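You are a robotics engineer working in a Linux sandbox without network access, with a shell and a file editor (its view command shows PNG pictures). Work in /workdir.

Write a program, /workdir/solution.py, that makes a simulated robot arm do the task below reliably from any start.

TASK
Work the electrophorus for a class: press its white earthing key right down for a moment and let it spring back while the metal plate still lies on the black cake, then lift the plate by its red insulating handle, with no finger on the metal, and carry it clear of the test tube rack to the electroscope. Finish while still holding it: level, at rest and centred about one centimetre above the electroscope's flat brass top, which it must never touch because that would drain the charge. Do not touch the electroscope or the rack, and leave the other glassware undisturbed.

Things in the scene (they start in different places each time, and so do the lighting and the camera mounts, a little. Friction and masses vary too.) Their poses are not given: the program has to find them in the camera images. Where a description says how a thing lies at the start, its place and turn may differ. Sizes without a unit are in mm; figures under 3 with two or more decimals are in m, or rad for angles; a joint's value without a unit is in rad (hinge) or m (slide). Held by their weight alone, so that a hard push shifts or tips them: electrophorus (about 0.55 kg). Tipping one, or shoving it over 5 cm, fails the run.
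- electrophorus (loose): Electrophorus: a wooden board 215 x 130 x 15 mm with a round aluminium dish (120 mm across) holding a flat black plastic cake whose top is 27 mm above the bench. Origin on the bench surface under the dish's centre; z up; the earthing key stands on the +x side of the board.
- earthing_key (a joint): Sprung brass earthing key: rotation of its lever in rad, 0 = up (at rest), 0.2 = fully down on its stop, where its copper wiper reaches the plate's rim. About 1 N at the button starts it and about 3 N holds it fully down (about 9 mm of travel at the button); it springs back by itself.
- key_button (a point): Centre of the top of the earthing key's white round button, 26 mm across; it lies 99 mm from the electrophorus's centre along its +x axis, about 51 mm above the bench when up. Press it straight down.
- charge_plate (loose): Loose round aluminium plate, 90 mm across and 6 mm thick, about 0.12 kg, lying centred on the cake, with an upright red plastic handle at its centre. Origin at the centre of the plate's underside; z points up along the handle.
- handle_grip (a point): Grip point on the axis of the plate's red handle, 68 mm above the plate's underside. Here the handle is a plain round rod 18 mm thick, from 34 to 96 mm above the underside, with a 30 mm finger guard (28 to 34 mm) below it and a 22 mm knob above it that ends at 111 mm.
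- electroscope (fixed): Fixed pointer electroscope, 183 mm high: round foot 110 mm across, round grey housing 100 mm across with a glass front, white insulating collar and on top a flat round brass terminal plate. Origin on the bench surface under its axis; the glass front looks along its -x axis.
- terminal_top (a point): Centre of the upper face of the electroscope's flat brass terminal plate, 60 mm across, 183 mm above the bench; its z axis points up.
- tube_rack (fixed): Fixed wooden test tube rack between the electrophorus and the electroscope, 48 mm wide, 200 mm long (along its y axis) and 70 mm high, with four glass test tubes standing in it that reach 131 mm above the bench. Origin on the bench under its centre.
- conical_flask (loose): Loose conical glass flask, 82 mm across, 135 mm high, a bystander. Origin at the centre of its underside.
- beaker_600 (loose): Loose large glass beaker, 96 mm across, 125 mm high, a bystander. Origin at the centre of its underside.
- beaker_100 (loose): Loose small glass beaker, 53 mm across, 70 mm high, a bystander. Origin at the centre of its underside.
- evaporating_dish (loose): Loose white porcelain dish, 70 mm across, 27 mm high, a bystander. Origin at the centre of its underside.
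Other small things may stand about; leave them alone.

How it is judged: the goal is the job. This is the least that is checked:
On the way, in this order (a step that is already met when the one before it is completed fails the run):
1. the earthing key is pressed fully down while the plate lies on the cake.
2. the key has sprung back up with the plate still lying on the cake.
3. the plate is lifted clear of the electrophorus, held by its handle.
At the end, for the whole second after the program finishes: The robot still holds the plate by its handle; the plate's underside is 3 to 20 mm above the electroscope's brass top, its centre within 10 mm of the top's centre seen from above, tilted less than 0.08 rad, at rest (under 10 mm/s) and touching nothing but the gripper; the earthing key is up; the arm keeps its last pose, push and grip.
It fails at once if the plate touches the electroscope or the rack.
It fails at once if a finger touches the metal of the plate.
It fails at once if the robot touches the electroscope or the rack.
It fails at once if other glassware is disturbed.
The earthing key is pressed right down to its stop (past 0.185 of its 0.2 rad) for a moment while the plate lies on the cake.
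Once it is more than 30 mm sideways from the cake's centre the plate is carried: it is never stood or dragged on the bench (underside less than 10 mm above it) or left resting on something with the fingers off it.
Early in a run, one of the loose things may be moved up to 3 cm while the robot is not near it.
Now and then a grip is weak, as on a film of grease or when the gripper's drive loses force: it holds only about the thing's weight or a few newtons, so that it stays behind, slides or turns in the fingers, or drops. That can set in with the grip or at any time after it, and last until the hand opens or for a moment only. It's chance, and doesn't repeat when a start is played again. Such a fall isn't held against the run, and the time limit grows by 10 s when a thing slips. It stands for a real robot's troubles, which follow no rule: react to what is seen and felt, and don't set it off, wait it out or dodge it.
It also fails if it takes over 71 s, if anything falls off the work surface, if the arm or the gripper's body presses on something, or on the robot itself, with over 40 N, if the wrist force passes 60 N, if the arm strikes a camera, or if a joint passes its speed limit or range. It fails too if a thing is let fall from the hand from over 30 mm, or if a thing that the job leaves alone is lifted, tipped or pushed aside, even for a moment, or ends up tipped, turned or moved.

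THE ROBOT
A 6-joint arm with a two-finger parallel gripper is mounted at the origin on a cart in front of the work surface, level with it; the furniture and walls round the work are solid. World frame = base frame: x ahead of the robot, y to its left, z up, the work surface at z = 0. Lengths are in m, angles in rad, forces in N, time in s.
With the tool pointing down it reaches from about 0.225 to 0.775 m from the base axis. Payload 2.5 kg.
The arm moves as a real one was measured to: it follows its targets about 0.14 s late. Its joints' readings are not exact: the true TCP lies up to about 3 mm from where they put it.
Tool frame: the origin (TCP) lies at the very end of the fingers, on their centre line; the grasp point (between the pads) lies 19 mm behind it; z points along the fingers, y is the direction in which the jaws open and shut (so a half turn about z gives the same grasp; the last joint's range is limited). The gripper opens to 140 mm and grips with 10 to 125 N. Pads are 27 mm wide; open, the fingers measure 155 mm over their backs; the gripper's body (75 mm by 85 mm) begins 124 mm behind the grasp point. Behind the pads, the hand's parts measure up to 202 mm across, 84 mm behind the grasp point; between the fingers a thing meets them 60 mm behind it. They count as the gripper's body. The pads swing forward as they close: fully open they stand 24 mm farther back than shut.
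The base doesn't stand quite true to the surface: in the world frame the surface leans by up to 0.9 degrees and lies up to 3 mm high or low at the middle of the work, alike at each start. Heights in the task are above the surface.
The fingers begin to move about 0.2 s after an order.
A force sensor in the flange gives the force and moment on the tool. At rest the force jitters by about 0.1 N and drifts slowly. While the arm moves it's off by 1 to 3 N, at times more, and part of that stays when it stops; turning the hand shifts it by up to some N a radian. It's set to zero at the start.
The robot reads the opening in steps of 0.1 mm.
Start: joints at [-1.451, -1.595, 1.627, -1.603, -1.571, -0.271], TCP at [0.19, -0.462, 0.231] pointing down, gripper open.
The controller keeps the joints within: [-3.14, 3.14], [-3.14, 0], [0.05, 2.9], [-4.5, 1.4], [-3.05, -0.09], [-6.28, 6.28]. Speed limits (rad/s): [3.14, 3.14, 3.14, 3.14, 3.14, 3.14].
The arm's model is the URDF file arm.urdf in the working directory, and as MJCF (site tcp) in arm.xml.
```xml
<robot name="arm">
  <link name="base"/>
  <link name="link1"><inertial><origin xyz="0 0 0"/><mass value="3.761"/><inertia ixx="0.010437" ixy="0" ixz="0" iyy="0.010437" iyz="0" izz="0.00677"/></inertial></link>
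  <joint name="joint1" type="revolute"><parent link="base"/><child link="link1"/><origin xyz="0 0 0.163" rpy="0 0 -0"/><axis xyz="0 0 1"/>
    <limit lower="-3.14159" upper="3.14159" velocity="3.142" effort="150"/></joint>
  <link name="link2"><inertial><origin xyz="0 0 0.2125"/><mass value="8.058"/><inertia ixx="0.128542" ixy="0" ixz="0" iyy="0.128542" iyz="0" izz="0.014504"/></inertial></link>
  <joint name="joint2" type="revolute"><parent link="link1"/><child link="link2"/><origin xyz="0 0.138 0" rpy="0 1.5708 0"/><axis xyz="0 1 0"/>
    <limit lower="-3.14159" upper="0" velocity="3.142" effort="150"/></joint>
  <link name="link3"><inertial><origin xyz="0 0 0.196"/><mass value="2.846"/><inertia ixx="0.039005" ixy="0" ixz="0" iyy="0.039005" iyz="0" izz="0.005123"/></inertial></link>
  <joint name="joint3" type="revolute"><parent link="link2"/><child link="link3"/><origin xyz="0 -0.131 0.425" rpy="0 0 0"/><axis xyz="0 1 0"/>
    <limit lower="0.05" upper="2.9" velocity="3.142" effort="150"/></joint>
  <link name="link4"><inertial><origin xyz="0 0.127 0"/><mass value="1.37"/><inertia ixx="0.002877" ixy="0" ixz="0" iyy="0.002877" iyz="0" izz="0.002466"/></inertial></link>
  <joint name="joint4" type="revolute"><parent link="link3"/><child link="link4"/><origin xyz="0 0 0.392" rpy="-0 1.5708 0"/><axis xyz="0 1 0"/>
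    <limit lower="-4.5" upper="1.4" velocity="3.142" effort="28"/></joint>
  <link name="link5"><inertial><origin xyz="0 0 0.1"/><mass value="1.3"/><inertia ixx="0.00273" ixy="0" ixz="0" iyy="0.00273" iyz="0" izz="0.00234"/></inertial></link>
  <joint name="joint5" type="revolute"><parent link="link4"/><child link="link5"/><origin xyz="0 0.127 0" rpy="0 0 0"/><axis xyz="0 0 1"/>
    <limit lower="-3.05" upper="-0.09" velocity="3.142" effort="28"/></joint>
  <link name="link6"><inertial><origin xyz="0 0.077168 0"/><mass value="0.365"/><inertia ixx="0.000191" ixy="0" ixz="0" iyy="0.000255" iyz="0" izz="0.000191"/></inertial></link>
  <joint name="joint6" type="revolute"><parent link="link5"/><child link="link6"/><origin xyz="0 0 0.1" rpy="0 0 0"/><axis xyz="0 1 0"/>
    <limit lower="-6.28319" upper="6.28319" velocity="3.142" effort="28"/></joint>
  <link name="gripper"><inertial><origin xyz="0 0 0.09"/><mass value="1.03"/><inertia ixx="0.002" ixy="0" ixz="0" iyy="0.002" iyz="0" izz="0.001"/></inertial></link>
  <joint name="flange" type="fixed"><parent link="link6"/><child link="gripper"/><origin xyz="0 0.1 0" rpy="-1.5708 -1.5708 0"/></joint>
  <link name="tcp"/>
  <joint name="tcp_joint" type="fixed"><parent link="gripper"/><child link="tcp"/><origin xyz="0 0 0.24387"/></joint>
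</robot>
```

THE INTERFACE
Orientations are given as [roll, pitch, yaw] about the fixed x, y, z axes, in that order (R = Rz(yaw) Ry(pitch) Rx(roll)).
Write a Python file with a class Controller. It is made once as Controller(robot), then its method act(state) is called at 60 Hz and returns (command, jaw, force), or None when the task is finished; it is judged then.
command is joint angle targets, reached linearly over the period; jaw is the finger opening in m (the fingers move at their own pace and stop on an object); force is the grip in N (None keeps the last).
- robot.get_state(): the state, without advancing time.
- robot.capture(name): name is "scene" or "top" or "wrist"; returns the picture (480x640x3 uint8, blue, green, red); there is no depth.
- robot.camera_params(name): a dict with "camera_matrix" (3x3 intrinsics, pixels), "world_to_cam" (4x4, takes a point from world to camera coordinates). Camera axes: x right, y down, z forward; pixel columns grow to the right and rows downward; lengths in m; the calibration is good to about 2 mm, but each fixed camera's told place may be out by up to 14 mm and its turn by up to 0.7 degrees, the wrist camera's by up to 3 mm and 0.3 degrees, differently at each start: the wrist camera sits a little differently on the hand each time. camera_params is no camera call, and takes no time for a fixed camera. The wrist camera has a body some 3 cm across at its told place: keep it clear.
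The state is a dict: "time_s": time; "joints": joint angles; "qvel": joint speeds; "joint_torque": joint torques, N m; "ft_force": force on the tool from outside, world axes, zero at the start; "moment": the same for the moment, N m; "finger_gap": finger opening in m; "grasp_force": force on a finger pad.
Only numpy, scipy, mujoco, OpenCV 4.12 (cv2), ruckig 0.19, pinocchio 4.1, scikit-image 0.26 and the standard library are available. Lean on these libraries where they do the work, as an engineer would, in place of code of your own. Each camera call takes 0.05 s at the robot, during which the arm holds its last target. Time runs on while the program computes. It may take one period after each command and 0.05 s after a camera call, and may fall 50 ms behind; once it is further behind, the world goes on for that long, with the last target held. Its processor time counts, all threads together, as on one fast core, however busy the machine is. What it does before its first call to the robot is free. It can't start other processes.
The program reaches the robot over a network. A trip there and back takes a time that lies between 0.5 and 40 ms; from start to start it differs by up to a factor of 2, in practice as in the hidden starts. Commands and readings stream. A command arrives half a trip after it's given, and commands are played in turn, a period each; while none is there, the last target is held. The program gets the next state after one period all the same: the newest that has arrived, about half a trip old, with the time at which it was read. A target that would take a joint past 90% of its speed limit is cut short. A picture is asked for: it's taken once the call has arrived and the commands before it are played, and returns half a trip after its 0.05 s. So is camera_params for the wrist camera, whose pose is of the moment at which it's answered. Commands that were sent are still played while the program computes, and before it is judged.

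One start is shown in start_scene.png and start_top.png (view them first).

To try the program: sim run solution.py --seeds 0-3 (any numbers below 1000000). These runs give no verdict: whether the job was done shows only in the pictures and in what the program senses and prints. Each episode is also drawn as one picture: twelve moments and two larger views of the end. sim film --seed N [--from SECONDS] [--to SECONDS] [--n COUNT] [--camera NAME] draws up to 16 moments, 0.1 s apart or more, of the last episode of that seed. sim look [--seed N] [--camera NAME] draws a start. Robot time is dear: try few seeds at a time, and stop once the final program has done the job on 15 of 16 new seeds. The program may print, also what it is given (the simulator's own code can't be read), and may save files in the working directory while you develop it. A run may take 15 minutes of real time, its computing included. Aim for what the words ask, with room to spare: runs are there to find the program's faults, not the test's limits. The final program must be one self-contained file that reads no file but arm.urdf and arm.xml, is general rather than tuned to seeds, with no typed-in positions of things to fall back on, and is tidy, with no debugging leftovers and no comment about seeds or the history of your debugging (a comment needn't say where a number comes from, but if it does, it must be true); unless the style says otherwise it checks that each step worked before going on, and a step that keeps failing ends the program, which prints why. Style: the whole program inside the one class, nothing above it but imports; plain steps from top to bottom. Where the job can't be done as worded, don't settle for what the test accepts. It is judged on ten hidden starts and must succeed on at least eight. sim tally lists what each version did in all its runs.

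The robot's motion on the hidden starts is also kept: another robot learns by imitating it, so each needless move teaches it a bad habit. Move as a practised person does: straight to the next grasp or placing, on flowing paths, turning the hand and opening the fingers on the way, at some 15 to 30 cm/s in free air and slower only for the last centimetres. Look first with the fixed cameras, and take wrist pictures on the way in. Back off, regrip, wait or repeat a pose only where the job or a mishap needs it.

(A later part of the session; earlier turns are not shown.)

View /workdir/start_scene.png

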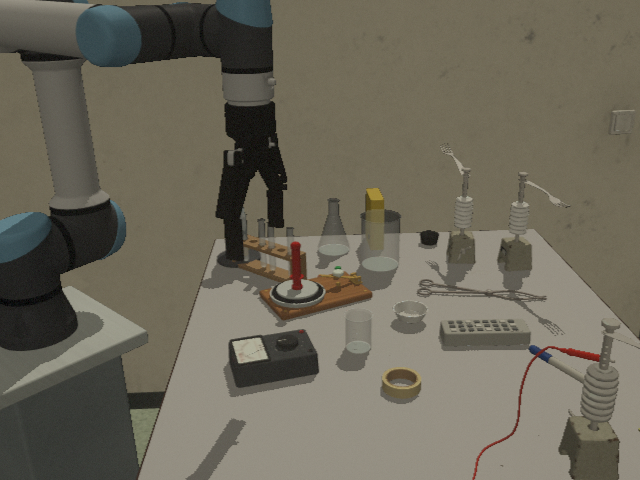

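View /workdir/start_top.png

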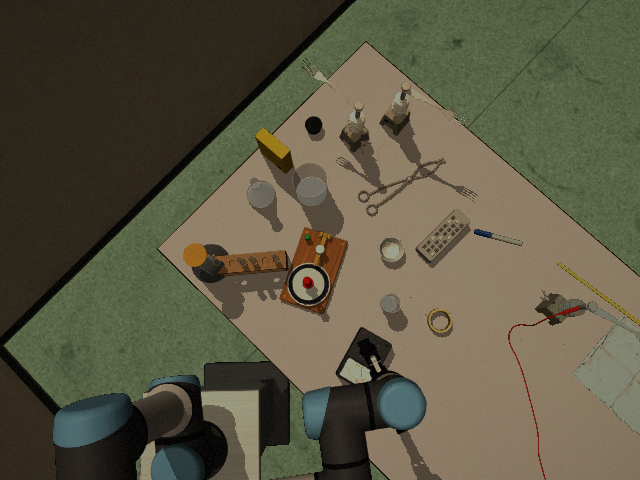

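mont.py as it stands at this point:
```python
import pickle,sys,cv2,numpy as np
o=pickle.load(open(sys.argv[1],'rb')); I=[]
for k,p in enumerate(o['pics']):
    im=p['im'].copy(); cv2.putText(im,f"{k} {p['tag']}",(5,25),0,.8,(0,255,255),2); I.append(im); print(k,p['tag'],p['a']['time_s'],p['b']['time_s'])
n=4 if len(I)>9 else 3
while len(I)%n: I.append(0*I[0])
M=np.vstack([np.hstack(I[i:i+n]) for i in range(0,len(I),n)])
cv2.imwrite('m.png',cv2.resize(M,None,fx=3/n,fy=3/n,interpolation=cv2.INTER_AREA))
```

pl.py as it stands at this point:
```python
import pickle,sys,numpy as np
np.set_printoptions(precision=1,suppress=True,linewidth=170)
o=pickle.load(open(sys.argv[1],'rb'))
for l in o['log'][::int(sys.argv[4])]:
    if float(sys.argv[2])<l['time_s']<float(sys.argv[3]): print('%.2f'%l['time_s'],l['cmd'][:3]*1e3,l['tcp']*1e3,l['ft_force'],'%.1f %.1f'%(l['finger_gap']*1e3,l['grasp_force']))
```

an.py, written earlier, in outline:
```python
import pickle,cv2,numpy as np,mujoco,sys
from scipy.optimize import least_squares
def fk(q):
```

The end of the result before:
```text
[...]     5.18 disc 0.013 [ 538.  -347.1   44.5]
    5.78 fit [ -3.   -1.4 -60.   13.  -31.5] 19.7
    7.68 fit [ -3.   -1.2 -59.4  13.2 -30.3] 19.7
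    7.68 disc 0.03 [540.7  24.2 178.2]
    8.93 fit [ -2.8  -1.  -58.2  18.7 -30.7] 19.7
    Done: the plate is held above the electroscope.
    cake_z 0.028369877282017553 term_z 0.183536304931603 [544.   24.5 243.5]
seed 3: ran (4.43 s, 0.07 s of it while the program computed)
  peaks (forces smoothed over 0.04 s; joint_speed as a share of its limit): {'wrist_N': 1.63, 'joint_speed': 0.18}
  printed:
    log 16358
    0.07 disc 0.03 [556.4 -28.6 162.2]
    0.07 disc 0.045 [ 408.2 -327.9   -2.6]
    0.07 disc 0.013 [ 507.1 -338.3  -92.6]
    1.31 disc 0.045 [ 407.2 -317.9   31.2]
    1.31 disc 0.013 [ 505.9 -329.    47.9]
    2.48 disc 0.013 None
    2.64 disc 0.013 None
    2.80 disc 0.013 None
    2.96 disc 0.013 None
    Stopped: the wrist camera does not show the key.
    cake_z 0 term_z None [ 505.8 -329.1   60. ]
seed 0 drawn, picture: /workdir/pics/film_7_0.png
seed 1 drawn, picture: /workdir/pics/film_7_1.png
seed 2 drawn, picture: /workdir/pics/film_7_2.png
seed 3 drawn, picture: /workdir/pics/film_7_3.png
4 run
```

```bash
cd /workdir; python3 mont.py d/16358.pkl; cp m.png m2.png; python3 mont.py d/02414.pkl; python3 pl.py d/02414.pkl 1 9.5 3; python3 - <<'E'
from an import *
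o=pickle.load(open('d/p2.pkl','rb'))
for k in (1,2,3,4,5,7,8,9,11,12):
    p=o['pics'][k]; f=p['im'].astype('f4').min(2)
    print(k,*[disc(f,o['K'],fk(p['a']['joints']*(1-w)+w*p['b']['joints'])@o['X'],[.526,-.399,.051],.013) for w in (0,.25,.5)])
E
```

View /workdir/m.png

View /workdir/m2.png

```text
0 0.0 0.0083 0.0667
1 1.2 1.25 1.3083
2 2.4 2.425 2.4833
3 2.6 2.5833 2.6417
4 2.7 2.7417 2.8
5 2.9 2.9 2.9583
6 3.1 3.075 3.1333
0 0.0 0.0083 0.0667
1 1.2 1.225 1.2917
2 2.4 2.425 2.4917
3 5.2 5.225 5.2917
4 5.9 5.9083 5.975
5 7.7 7.6583 7.7167
6 8.9 8.9167 8.9833
7 9.0 8.9833 9.05
1.02 [ 349.  -423.1  175. ] [ 309.6 -433.1  175.5] [0.6 1.7 0. ] 0.0 0.0
1.07 [ 360.6 -420.2  175. ] [ 321.3 -430.3  175.2] [0.1 3.2 0.6] 0.0 0.0
1.12 [ 372.2 -417.3  175. ] [ 332.9 -427.4  175.2] [ 0.9  2.4 -0.6] 0.0 0.0
1.18 [ 383.9 -414.4  175. ] [ 344.6 -424.6  175.2] [-0.1  2.4 -2.1] 0.0 0.0
1.23 [ 395.5 -411.5  175. ] [ 371.6 -417.9  175.1] [0.7 3.3 0.3] 0.0 0.0
1.34 [ 407.4 -408.9  175. ] [ 380.7 -415.5  175.1] [4.8 3.9 1. ] 0.0 0.0
1.39 [ 419.3 -407.1  175. ] [ 387.4 -413.7  175. ] [ 2.4  4.2 -0.2] 0.0 0.0
1.44 [ 431.3 -406.1  175. ] [ 395.5 -411.9  175. ] [ 3.8  4.7 -1.3] 0.0 0.0
1.49 [ 443.2 -405.5  175. ] [ 405.2 -410.   175.1] [1.4 4.8 0.6] 0.0 0.0
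1.54 [ 455.1 -404.9  175. ] [ 415.9 -408.5  175.2] [1.9 4.8 0.5] 0.0 0.0
1.59 [ 467.1 -404.3  175. ] [ 427.3 -407.4  175.3] [ 0.9  7.  -1.4] 0.0 0.0
1.64 [ 478.9 -403.8  174.9] [ 438.9 -406.5  175.3] [ 0.7  7.4 -0.9] 0.0 0.0
1.69 [ 490.1 -403.6  174.2] [ 450.7 -405.7  175.3] [ 1.9  4.6 -0.3] 0.0 0.0
1.74 [ 500.1 -403.3  172.2] [ 462.6 -405.1  175.2] [ 1.1  5.7 -1. ] 0.0 0.0
1.79 [ 508.4 -403.   168.5] [ 474.2 -404.7  175. ] [0.9 7.  1.1] 0.0 0.0
1.84 [ 514.9 -402.8  163.1] [ 485.2 -404.2  174. ] [3.2 6.3 3.3] 0.0 0.0
1.89 [ 519.6 -402.5  155.9] [ 495.2 -403.9  172. ] [2.8 5.5 2.5] 0.0 0.0
1.94 [ 522.7 -402.2  147. ] [ 503.8 -403.6  168.6] [5.4 7.7 0.5] 0.0 0.0
1.99 [ 524.1 -402.   136.5] [ 510.8 -403.2  163.6] [3.2 6.2 1.2] 0.0 0.0
2.04 [ 524.6 -401.7  125. ] [ 516.2 -402.9  156.9] [2.8 6.6 1.6] 0.0 0.0
2.09 [ 524.7 -401.4  113. ] [ 519.9 -402.6  148.6] [4.4 6.4 0.6] 0.0 0.0
2.14 [ 524.8 -401.2  101.4] [ 522.3 -402.3  138.9] [3.4 8.4 0.4] 0.0 0.0
2.19 [ 524.9 -400.9   90.5] [ 523.6 -402.1  128.2] [ 4.8  8.2 -0.3] 0.0 0.0
2.24 [ 524.9 -400.6   81.2] [ 524.3 -401.8  116.9] [ 5.3  7.5 -0.4] 0.0 0.0
2.29 [ 525.  -400.4   73.6] [ 524.6 -401.5  105.7] [4.6 7.1 1.2] 0.0 0.0
2.34 [ 525.1 -400.1   67.7] [ 524.8 -401.2   95.2] [3.1 7.4 0.3] 0.0 0.0
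2.39 [ 525.2 -399.8   63.6] [ 524.9 -400.8   85.8] [3.7 7.2 0.7] 0.0 0.0
2.51 [ 525.2 -399.6   61.2] [ 525.  -400.    69.8] [ 2.5  7.7 -0.5] 0.0 0.0
2.56 [ 525.3 -399.6   60.5] [ 525.  -399.7   66.1] [ 3.   7.4 -1.1] 0.0 0.0
2.61 [ 525.3 -399.6   61.1] [ 525.1 -399.7   63.9] [2.8 7.  0.7] 0.0 0.0
2.66 [ 525.3 -399.6   62.2] [ 525.2 -399.6   62.4] [3.  6.6 0.6] 0.0 0.0
2.71 [ 525.3 -399.5   63.2] [ 525.2 -399.5   61.6] [2.9 6.3 0.1] 0.0 0.0
2.76 [ 525.4 -399.5   63.7] [ 525.2 -399.5   61.7] [2.6 6.6 0.3] 0.0 0.0
2.81 [ 525.4 -399.5   63. ] [ 525.2 -399.5   62.2] [2.7 6.8 0.4] 0.0 0.0
2.86 [ 525.4 -399.5   61.9] [ 525.4 -399.5   62.8] [ 2.9  7.  -0.2] 0.0 0.0
2.91 [ 525.4 -399.5   60.6] [ 525.4 -399.6   63.1] [2.6 6.6 0.4] 0.0 0.0
2.96 [ 525.5 -399.5   59.4] [ 525.5 -399.6   62.7] [2.1 6.6 0.5] 0.0 0.0
3.01 [ 525.5 -399.5   58.1] [ 525.5 -399.6   61.9] [2.2 6.8 0.3] 0.0 0.0
3.06 [ 525.5 -399.5   56.9] [ 525.5 -399.6   60.9] [2.9 6.4 0.3] 0.0 0.0
3.11 [ 525.5 -399.5   55.6] [ 525.5 -399.5   59.7] [2.9 6.4 0.1] 0.0 0.0
3.16 [ 525.6 -399.5   54.4] [ 525.5 -399.6   58.6] [3.4 6.5 0.3] 0.0 0.0
3.21 [ 525.6 -399.5   53.1] [ 525.5 -399.5   57.3] [ 3.6  6.5 -0.5] 0.0 0.0
3.26 [ 525.6 -399.5   51.9] [ 525.5 -399.5   56.1] [3.5 6.9 0. ] 0.0 0.0
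3.31 [ 525.6 -399.5   50.6] [ 525.5 -399.5   54.8] [2.7 7.1 0.2] 0.0 0.0
3.36 [ 525.7 -399.5   49.4] [ 525.6 -399.5   53.6] [2.  6.8 0.2] 0.0 0.0
3.41 [ 525.7 -399.5   48.1] [ 525.6 -399.5   52.3] [3.2 6.5 0.8] 0.0 0.0
3.46 [ 525.7 -399.5   46.9] [ 525.6 -399.5   51.1] [2.7 6.6 1. ] 0.0 0.0
3.51 [ 525.8 -399.4   45.6] [ 525.5 -399.5   49.9] [0.1 7.6 3.2] 0.0 1.4
3.56 [ 525.8 -399.4   44.4] [ 525.5 -399.6   48.7] [0.8 7.2 2.7] -0.0 1.4
3.61 [ 525.9 -399.4   43.1] [ 525.5 -399.6   47.5] [0.9 7.4 2.7] -0.0 1.5
3.66 [ 525.9 -399.4   42.1] [ 525.6 -399.6   46.3] [0.4 7.  2.9] -0.0 1.6
3.71 [ 525.9 -399.4   41.9] [ 525.6 -399.6   45.1] [0.6 7.2 3. ] -0.0 1.6
3.76 [ 525.9 -399.4   42.2] [ 525.7 -399.6   43.9] [0.8 7.3 2.7] -0.0 1.7
3.81 [ 525.9 -399.4   42.5] [ 525.7 -399.6   43.1] [0.3 7.4 3.9] 0.0 2.3
3.86 [ 525.9 -399.4   42.2] [ 525.7 -399.6   42.8] [-0.4  8.2  6.6] -0.0 3.4
3.91 [ 525.9 -399.4   41.8] [ 525.8 -399.6   42.9] [-0.5  8.1  6.5] -0.0 3.1
3.96 [ 525.9 -399.4   41.4] [ 525.9 -399.7   42.8] [-0.6  8.2  6.6] -0.0 3.3
4.01 [ 526.  -399.4   41.1] [ 525.9 -399.7   42.7] [-0.9  8.6  7.9] -0.0 4.0
4.06 [ 526.  -399.4   41.3] [ 525.9 -399.7   42.5] [-1.   8.8 10. ] -0.0 5.0
4.11 [ 526.1 -399.4   41.4] [ 525.9 -399.8   42.4] [-1.2  9.  11.4] -0.0 5.8
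4.16 [ 526.1 -399.4   41.4] [ 526.  -399.8   42.3] [-1.6  8.8 11.9] -0.0 6.0
4.21 [ 526.1 -399.4   41.4] [ 526.1 -399.9   42.4] [-1.5  8.6 11.4] -0.0 5.8
4.26 [ 526.1 -399.4   41.5] [ 526.1 -399.9   42.4] [-1.5  8.5 11.2] -0.0 5.7
4.31 [ 526.1 -399.4   42.3] [ 526.1 -399.8   42.4] [-1.5  8.5 11.2] -0.0 5.7
4.36 [ 526.1 -399.4   44.2] [ 526.1 -399.8   42.4] [-1.2  8.5 10.6] -0.0 5.4
4.41 [ 526.1 -399.4   47.9] [ 526.  -399.8   42.7] [-0.3  7.6  7.9] 0.0 3.9
4.46 [ 526.1 -399.4   52.8] [ 526.  -399.7   43.3] [2.7 5.7 1. ] 0.0 0.8
4.51 [ 525.8 -399.3   58.4] [ 526.1 -399.5   45. ] [ 3.7  6.6 -0.1] 0.0 0.4
4.56 [ 524.7 -399.1   64.1] [ 526.  -399.3   47.9] [ 3.7  6.7 -0.3] 0.0 0.1
4.61 [ 522.2 -398.7   69.2] [ 525.8 -399.3   52. ] [ 3.7  6.3 -0.1] 0.0 0.0
4.66 [ 518.  -398.1   73.1] [ 525.4 -399.3   56.9] [ 4.3  5.9 -0.8] 0.0 0.0
4.71 [ 511.9 -397.1   75.3] [ 524.2 -399.1   62.1] [ 4.7  5.1 -0.9] 5.9 0.0
4.76 [ 504.2 -395.9   76.2] [ 521.8 -398.7   66.8] [4.4 5.8 0.3] 18.2 0.0
4.81 [ 494.8 -394.4   76.4] [ 517.9 -398.1   70.6] [4.3 6.6 1. ] 30.6 0.0
4.86 [ 484.4 -392.7   76.4] [ 512.5 -397.4   73.3] [4.8 6.9 0.8] 43.2 0.0
4.91 [ 473.6 -391.    76.4] [ 505.3 -396.2   74.8] [ 3.8  6.1 -0. ] 53.9 0.0
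4.96 [ 463.  -389.3   76.4] [ 496.8 -394.9   75.7] [ 2.6  5.  -0. ] 54.9 0.0
5.01 [ 453.3 -387.7   76.4] [ 487.2 -393.4   76.1] [3.  6.3 0.9] 55.0 0.0
5.06 [ 444.9 -386.4   76.4] [ 477.1 -391.8   76.3] [ 1.5  6.7 -0.1] 55.0 0.0
5.11 [ 438.4 -385.4   76.4] [ 467.  -390.2   76.5] [3.3 6.9 0.2] 55.0 0.0
5.16 [ 433.5 -384.6   76.4] [ 457.6 -388.8   76.6] [2.4 5.3 0.6] 55.0 0.0
5.21 [ 430.4 -384.1   76.4] [ 449.3 -387.4   76.5] [ 3.   7.1 -0.2] 55.0 0.0
5.33 [ 429.1 -384.    76.4] [ 436.  -385.1   76.6] [1.4 6.7 0.6] 55.0 0.0
5.38 [ 429.2 -384.2   76.4] [ 433.2 -384.7   76.6] [ 2.6  6.4 -0.7] 55.0 0.0
5.42 [ 430.2 -384.4   76.4] [ 431.4 -384.4   76.6] [ 2.9  6.3 -0.4] 55.0 0.0
5.47 [ 431.5 -384.6   76.4] [ 430.4 -384.3   76.5] [2.7 6.4 0.1] 55.0 0.0
5.53 [ 432.4 -384.8   76.4] [ 430.2 -384.3   76.5] [3.1 6.4 0.3] 55.0 0.0
5.58 [ 432.6 -385.    76.4] [ 430.7 -384.4   76.5] [3.3 6.5 0.1] 55.0 0.0
5.62 [ 432.6 -385.    76.4] [ 431.3 -384.6   76.5] [2.6 6.8 0.1] 55.0 0.0
5.67 [ 432.6 -385.    76.4] [ 431.9 -384.7   76.5] [2.9 6.8 0.1] 55.0 0.0
5.72 [ 432.6 -385.    76.4] [ 432.2 -384.9   76.4] [ 2.6  6.6 -0. ] 49.1 0.0
5.78 [ 432.6 -385.    76.4] [ 432.5 -384.9   76.4] [2.5 6.7 0.1] 36.8 0.0
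5.83 [ 432.6 -385.    76.4] [ 432.5 -384.9   76.4] [2.7 6.4 0.3] 24.3 0.2
5.88 [ 432.6 -385.    76.4] [ 432.6 -384.9   76.4] [2.5 6.1 0. ] 19.7 38.8
5.99 [ 432.6 -385.    76.4] [ 432.6 -384.9   76.4] [ 2.2  6.4 -0.1] 19.7 38.8
6.04 [ 432.6 -385.    76.9] [ 432.6 -385.    76.4] [ 2.5  6.4 -0.1] 19.7 38.8
6.09 [ 432.6 -385.    78.4] [ 432.6 -384.9   76.4] [ 2.5  6.6 -0.5] 19.7 38.8
6.14 [ 432.6 -385.    81.5] [ 432.6 -384.8   76.5] [ 2.4  6.7 -1.5] 19.7 38.8
6.19 [ 432.6 -385.    86.3] [ 432.6 -384.8   77.1] [ 2.5  7.  -2.1] 19.7 38.8
6.24 [ 432.6 -385.    92.9] [ 432.5 -384.8   78.7] [ 2.4  7.2 -1.8] 19.7 38.8
6.29 [ 432.6 -385.   101.3] [ 432.4 -384.7   81.5] [ 3.   6.6 -3. ] 19.7 38.8
6.34 [ 432.6 -385.   111.3] [ 432.4 -384.8   85.9] [ 1.8  6.6 -3.7] 19.7 38.8
6.39 [ 432.6 -385.   122.6] [ 432.5 -384.7   92. ] [ 2.3  7.6 -2.8] 19.7 38.8
6.44 [ 432.6 -385.   134.5] [ 432.5 -384.8   99.7] [ 3.8  7.2 -2.8] 19.7 38.8
6.49 [ 432.6 -385.   146.5] [ 432.6 -384.9  108.9] [ 3.5  5.8 -3.5] 19.7 38.8
6.54 [ 432.6 -385.   158.5] [ 432.6 -384.9  119.3] [ 2.8  7.8 -2.4] 19.7 38.8
6.59 [ 432.7 -384.9  170.5] [ 432.7 -385.1  130.6] [ 2.4  6.4 -2.4] 19.7 38.8
6.64 [ 433.5 -384.1  182.5] [ 432.8 -385.2  142.2] [ 2.5  6.  -1.9] 19.7 38.8
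6.69 [ 435.4 -382.2  194.5] [ 432.9 -385.2  154. ] [ 1.3  4.7 -0.4] 19.7 38.8
6.74 [ 438.8 -378.5  206.5] [ 433.2 -384.9  165.9] [ 2.5  4.5 -0.5] 19.7 38.8
6.79 [ 443.  -373.1  218.4] [ 434.2 -384.   177.9] [ 1.2  6.  -3.6] 19.7 38.9
6.84 [ 447.4 -365.9  229.9] [ 436.  -382.   189.8] [ 2.1  7.  -4.4] 19.7 38.9
6.89 [ 451.7 -357.   240.2] [ 438.9 -378.7  201.8] [ 2.7  4.4 -2.6] 19.7 38.9
6.94 [ 456.1 -346.9  248.9] [ 442.4 -373.7  213.5] [ 1.5  6.4 -0.8] 19.7 38.9
6.99 [ 460.5 -336.1  255.9] [ 446.4 -367.2  224.8] [ 2.7  5.2 -1.5] 19.7 38.9
7.04 [ 464.9 -325.2  261.1] [ 450.7 -359.1  235.1] [ 3.7  6.4 -1.4] 19.7 38.9
7.09 [ 469.3 -314.3  264.5] [ 455.  -349.8  244.1] [ 2.4  6.6 -0.8] 19.7 38.9
7.14 [ 473.7 -303.4  266.3] [ 459.4 -339.7  251.5] [ 2.5  7.8 -0.3] 19.7 38.9
7.19 [ 478.1 -292.5  266.9] [ 463.7 -329.1  257.3] [ 2.2  7.  -1.3] 19.7 38.9
7.24 [ 482.5 -281.6  267. ] [ 468.1 -318.4  261.4] [ 2.3  5.1 -1.9] 19.7 38.9
7.29 [ 486.9 -270.7  267. ] [ 472.5 -307.5  264. ] [ 2.8  4.1 -1.3] 19.7 38.9
7.34 [ 491.3 -259.8  267. ] [ 476.8 -296.6  265.5] [ 1.3  5.6 -0.8] 19.7 38.9
7.39 [ 495.7 -248.9  267. ] [ 481.2 -285.7  266.2] [ 2.   4.9 -1.6] 19.7 38.9
7.44 [ 500. -238.  267.] [ 485.5 -274.8  266.5] [ 2.5  7.1 -0.1] 19.7 38.9
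7.49 [ 504.4 -227.1  267. ] [ 490.  -263.9  266.7] [3.1 5.6 0. ] 19.7 38.9
7.54 [ 508.8 -216.2  267. ] [ 494.3 -252.9  266.8] [ 1.4  6.1 -0.9] 19.7 38.9
7.59 [ 513.2 -205.2  267. ] [ 498.7 -242.1  266.9] [ 2.2  6.  -2.1] 19.7 38.9
7.64 [ 517.6 -194.3  267. ] [ 503.1 -231.2  266.8] [ 1.5  5.8 -0.9] 19.7 38.9
7.75 [ 522.1 -183.5  267. ] [ 512.2 -208.4  266.9] [3.1 6.8 0.3] 19.7 38.9
7.80 [ 527.2 -173.4  267. ] [ 515.  -201.2  267. ] [1.6 5.4 0.3] 19.7 38.9
7.85 [ 533.2 -164.1  267. ] [ 518.  -194.   266.9] [ 1.   6.6 -1.6] 19.7 38.9
7.90 [ 539.4 -155.2  267. ] [ 521.8 -185.6  266.9] [ 1.6  5.9 -1. ] 19.7 38.9
7.95 [ 545.6 -146.2  267. ] [ 526.5 -176.7  266.9] [ 4.   6.6 -0.2] 19.7 38.9
8.00 [ 551.8 -137.5  267. ] [ 531.9 -167.7  266.9] [ 1.5  6.9 -0.6] 19.7 38.9
8.05 [ 558.  -129.7  267. ] [ 537.6 -158.8  266.9] [ 1.1  7.8 -2.6] 19.7 38.9
8.10 [ 563.6 -123.4  267. ] [ 543.7 -149.8  266.9] [ 1.5  6.8 -0.7] 19.7 38.9
8.15 [ 568.1 -118.9  266.5] [ 549.7 -141.4  267. ] [ 3.5  5.7 -1.2] 19.7 38.9
8.20 [ 570.8 -116.1  265. ] [ 555.6 -133.8  266.9] [ 3.   8.9 -2.4] 19.7 38.9
8.25 [ 572.1 -114.9  262.5] [ 561.  -127.3  266.7] [ 1.8  7.6 -1.2] 19.7 38.9
8.30 [ 572.4 -114.6  259.6] [ 565.3 -122.4  266. ] [2.5 8.2 0.2] 19.7 38.9
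8.35 [ 572.4 -114.5  256.6] [ 568.4 -118.9  264.7] [ 2.6  7.2 -0.9] 19.7 38.9
8.40 [ 572.4 -114.5  253.6] [ 570.3 -116.8  262.6] [ 3.7  7.  -0.5] 19.7 38.9
8.45 [ 572.4 -114.5  250.6] [ 571.3 -115.7  260. ] [ 3.7  7.  -1.5] 19.7 38.9
8.50 [ 572.4 -114.5  247.7] [ 571.9 -115.1  257.2] [ 3.2  6.7 -1. ] 19.7 38.9
8.55 [ 572.4 -114.5  245.3] [ 572.1 -114.8  254.4] [ 2.6  7.2 -0.8] 19.7 38.9
8.60 [ 572.4 -114.5  244.1] [ 572.2 -114.7  251.5] [ 2.4  7.7 -1.6] 19.7 38.9
8.65 [ 572.4 -114.5  243.8] [ 572.3 -114.6  248.8] [ 2.5  6.8 -1.4] 19.7 38.9
8.70 [ 572.4 -114.5  243.8] [ 572.3 -114.5  246.6] [ 2.9  6.5 -1.9] 19.7 38.9
8.75 [ 572.4 -114.5  243.8] [ 572.3 -114.5  245.2] [ 3.3  6.7 -1.3] 19.7 38.9
8.80 [ 572.4 -114.5  243.8] [ 572.3 -114.5  244.4] [ 2.9  6.8 -1.4] 19.7 38.9
8.85 [ 572.4 -114.5  243.8] [ 572.4 -114.5  244. ] [ 3.   6.7 -0.9] 19.7 38.9
8.90 [ 572.4 -114.5  243.8] [ 572.3 -114.5  243.8] [ 2.7  6.7 -0.8] 19.7 38.9
1 [ 528.9 -400.1  527.3 -400.1   44.8   98.9] [ 528.8 -400.1  527.3 -400.1   45.2   98.9] [ 528.7 -400.1  527.3 -400.1   45.7   98.9]
2 [ 531.  -400.5  529.8 -400.6   44.7  100. ] [ 528.2 -400.1  527.1 -400.3   44.8  100. ] [ 525.5 -399.8  524.3 -399.9   44.7  100. ]
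3 [ 529.  -400.3  529.7 -400.7   43.5  100. ] [ 527.9 -400.   528.6 -400.4   43.4  100. ] [ 526.8 -399.7  527.5 -400.1   43.5  100. ]
4 [ 527.7 -400.   528.7 -400.5   43.3  100. ] [ 527.7 -400.   528.6 -400.5   43.4  100. ] [ 527.7 -400.1  528.6 -400.5   43.3  100. ]
5 [ 527.7 -400.   528.6 -400.5   43.4  100. ] [ 527.6 -400.   528.6 -400.5   43.4  100. ] [ 527.6 -400.1  528.6 -400.5   43.4  100. ]
7 [ 527.3 -399.9  528.6 -400.5   38.8  100. ] [ 527.8 -400.2  528.6 -400.6   42.7  100. ] [ 528.3 -400.5  528.7 -400.7   46.7  100. ]
8 [ 528.  -400.3  528.7 -400.7   41.   100. ] [ 528.  -400.3  528.7 -400.6   42.2  100. ] [ 528.1 -400.4  528.6 -400.6   43.7  100. ]
9 [ 528.2 -400.5  528.8 -400.8   42.5  100. ] [ 528.2 -400.5  528.8 -400.9   42.3  100. ] [ 528.2 -400.5  528.9 -400.9   41.7  100. ]
11 [ 526.7 -402.8  527.  -403.4   42.9   98.9] [ 528.5 -400.   528.8 -400.6   43.   100. ] [ 530.2 -397.1  530.5 -397.7   43.4  100. ]
12 [ 527.  -403.5  526.3 -406.3   41.6   97.8] [ 528.9 -399.4  528.3 -402.2   41.8   97.8] [ 530.8 -395.3  530.1 -398.2   41.3   97.8]
```

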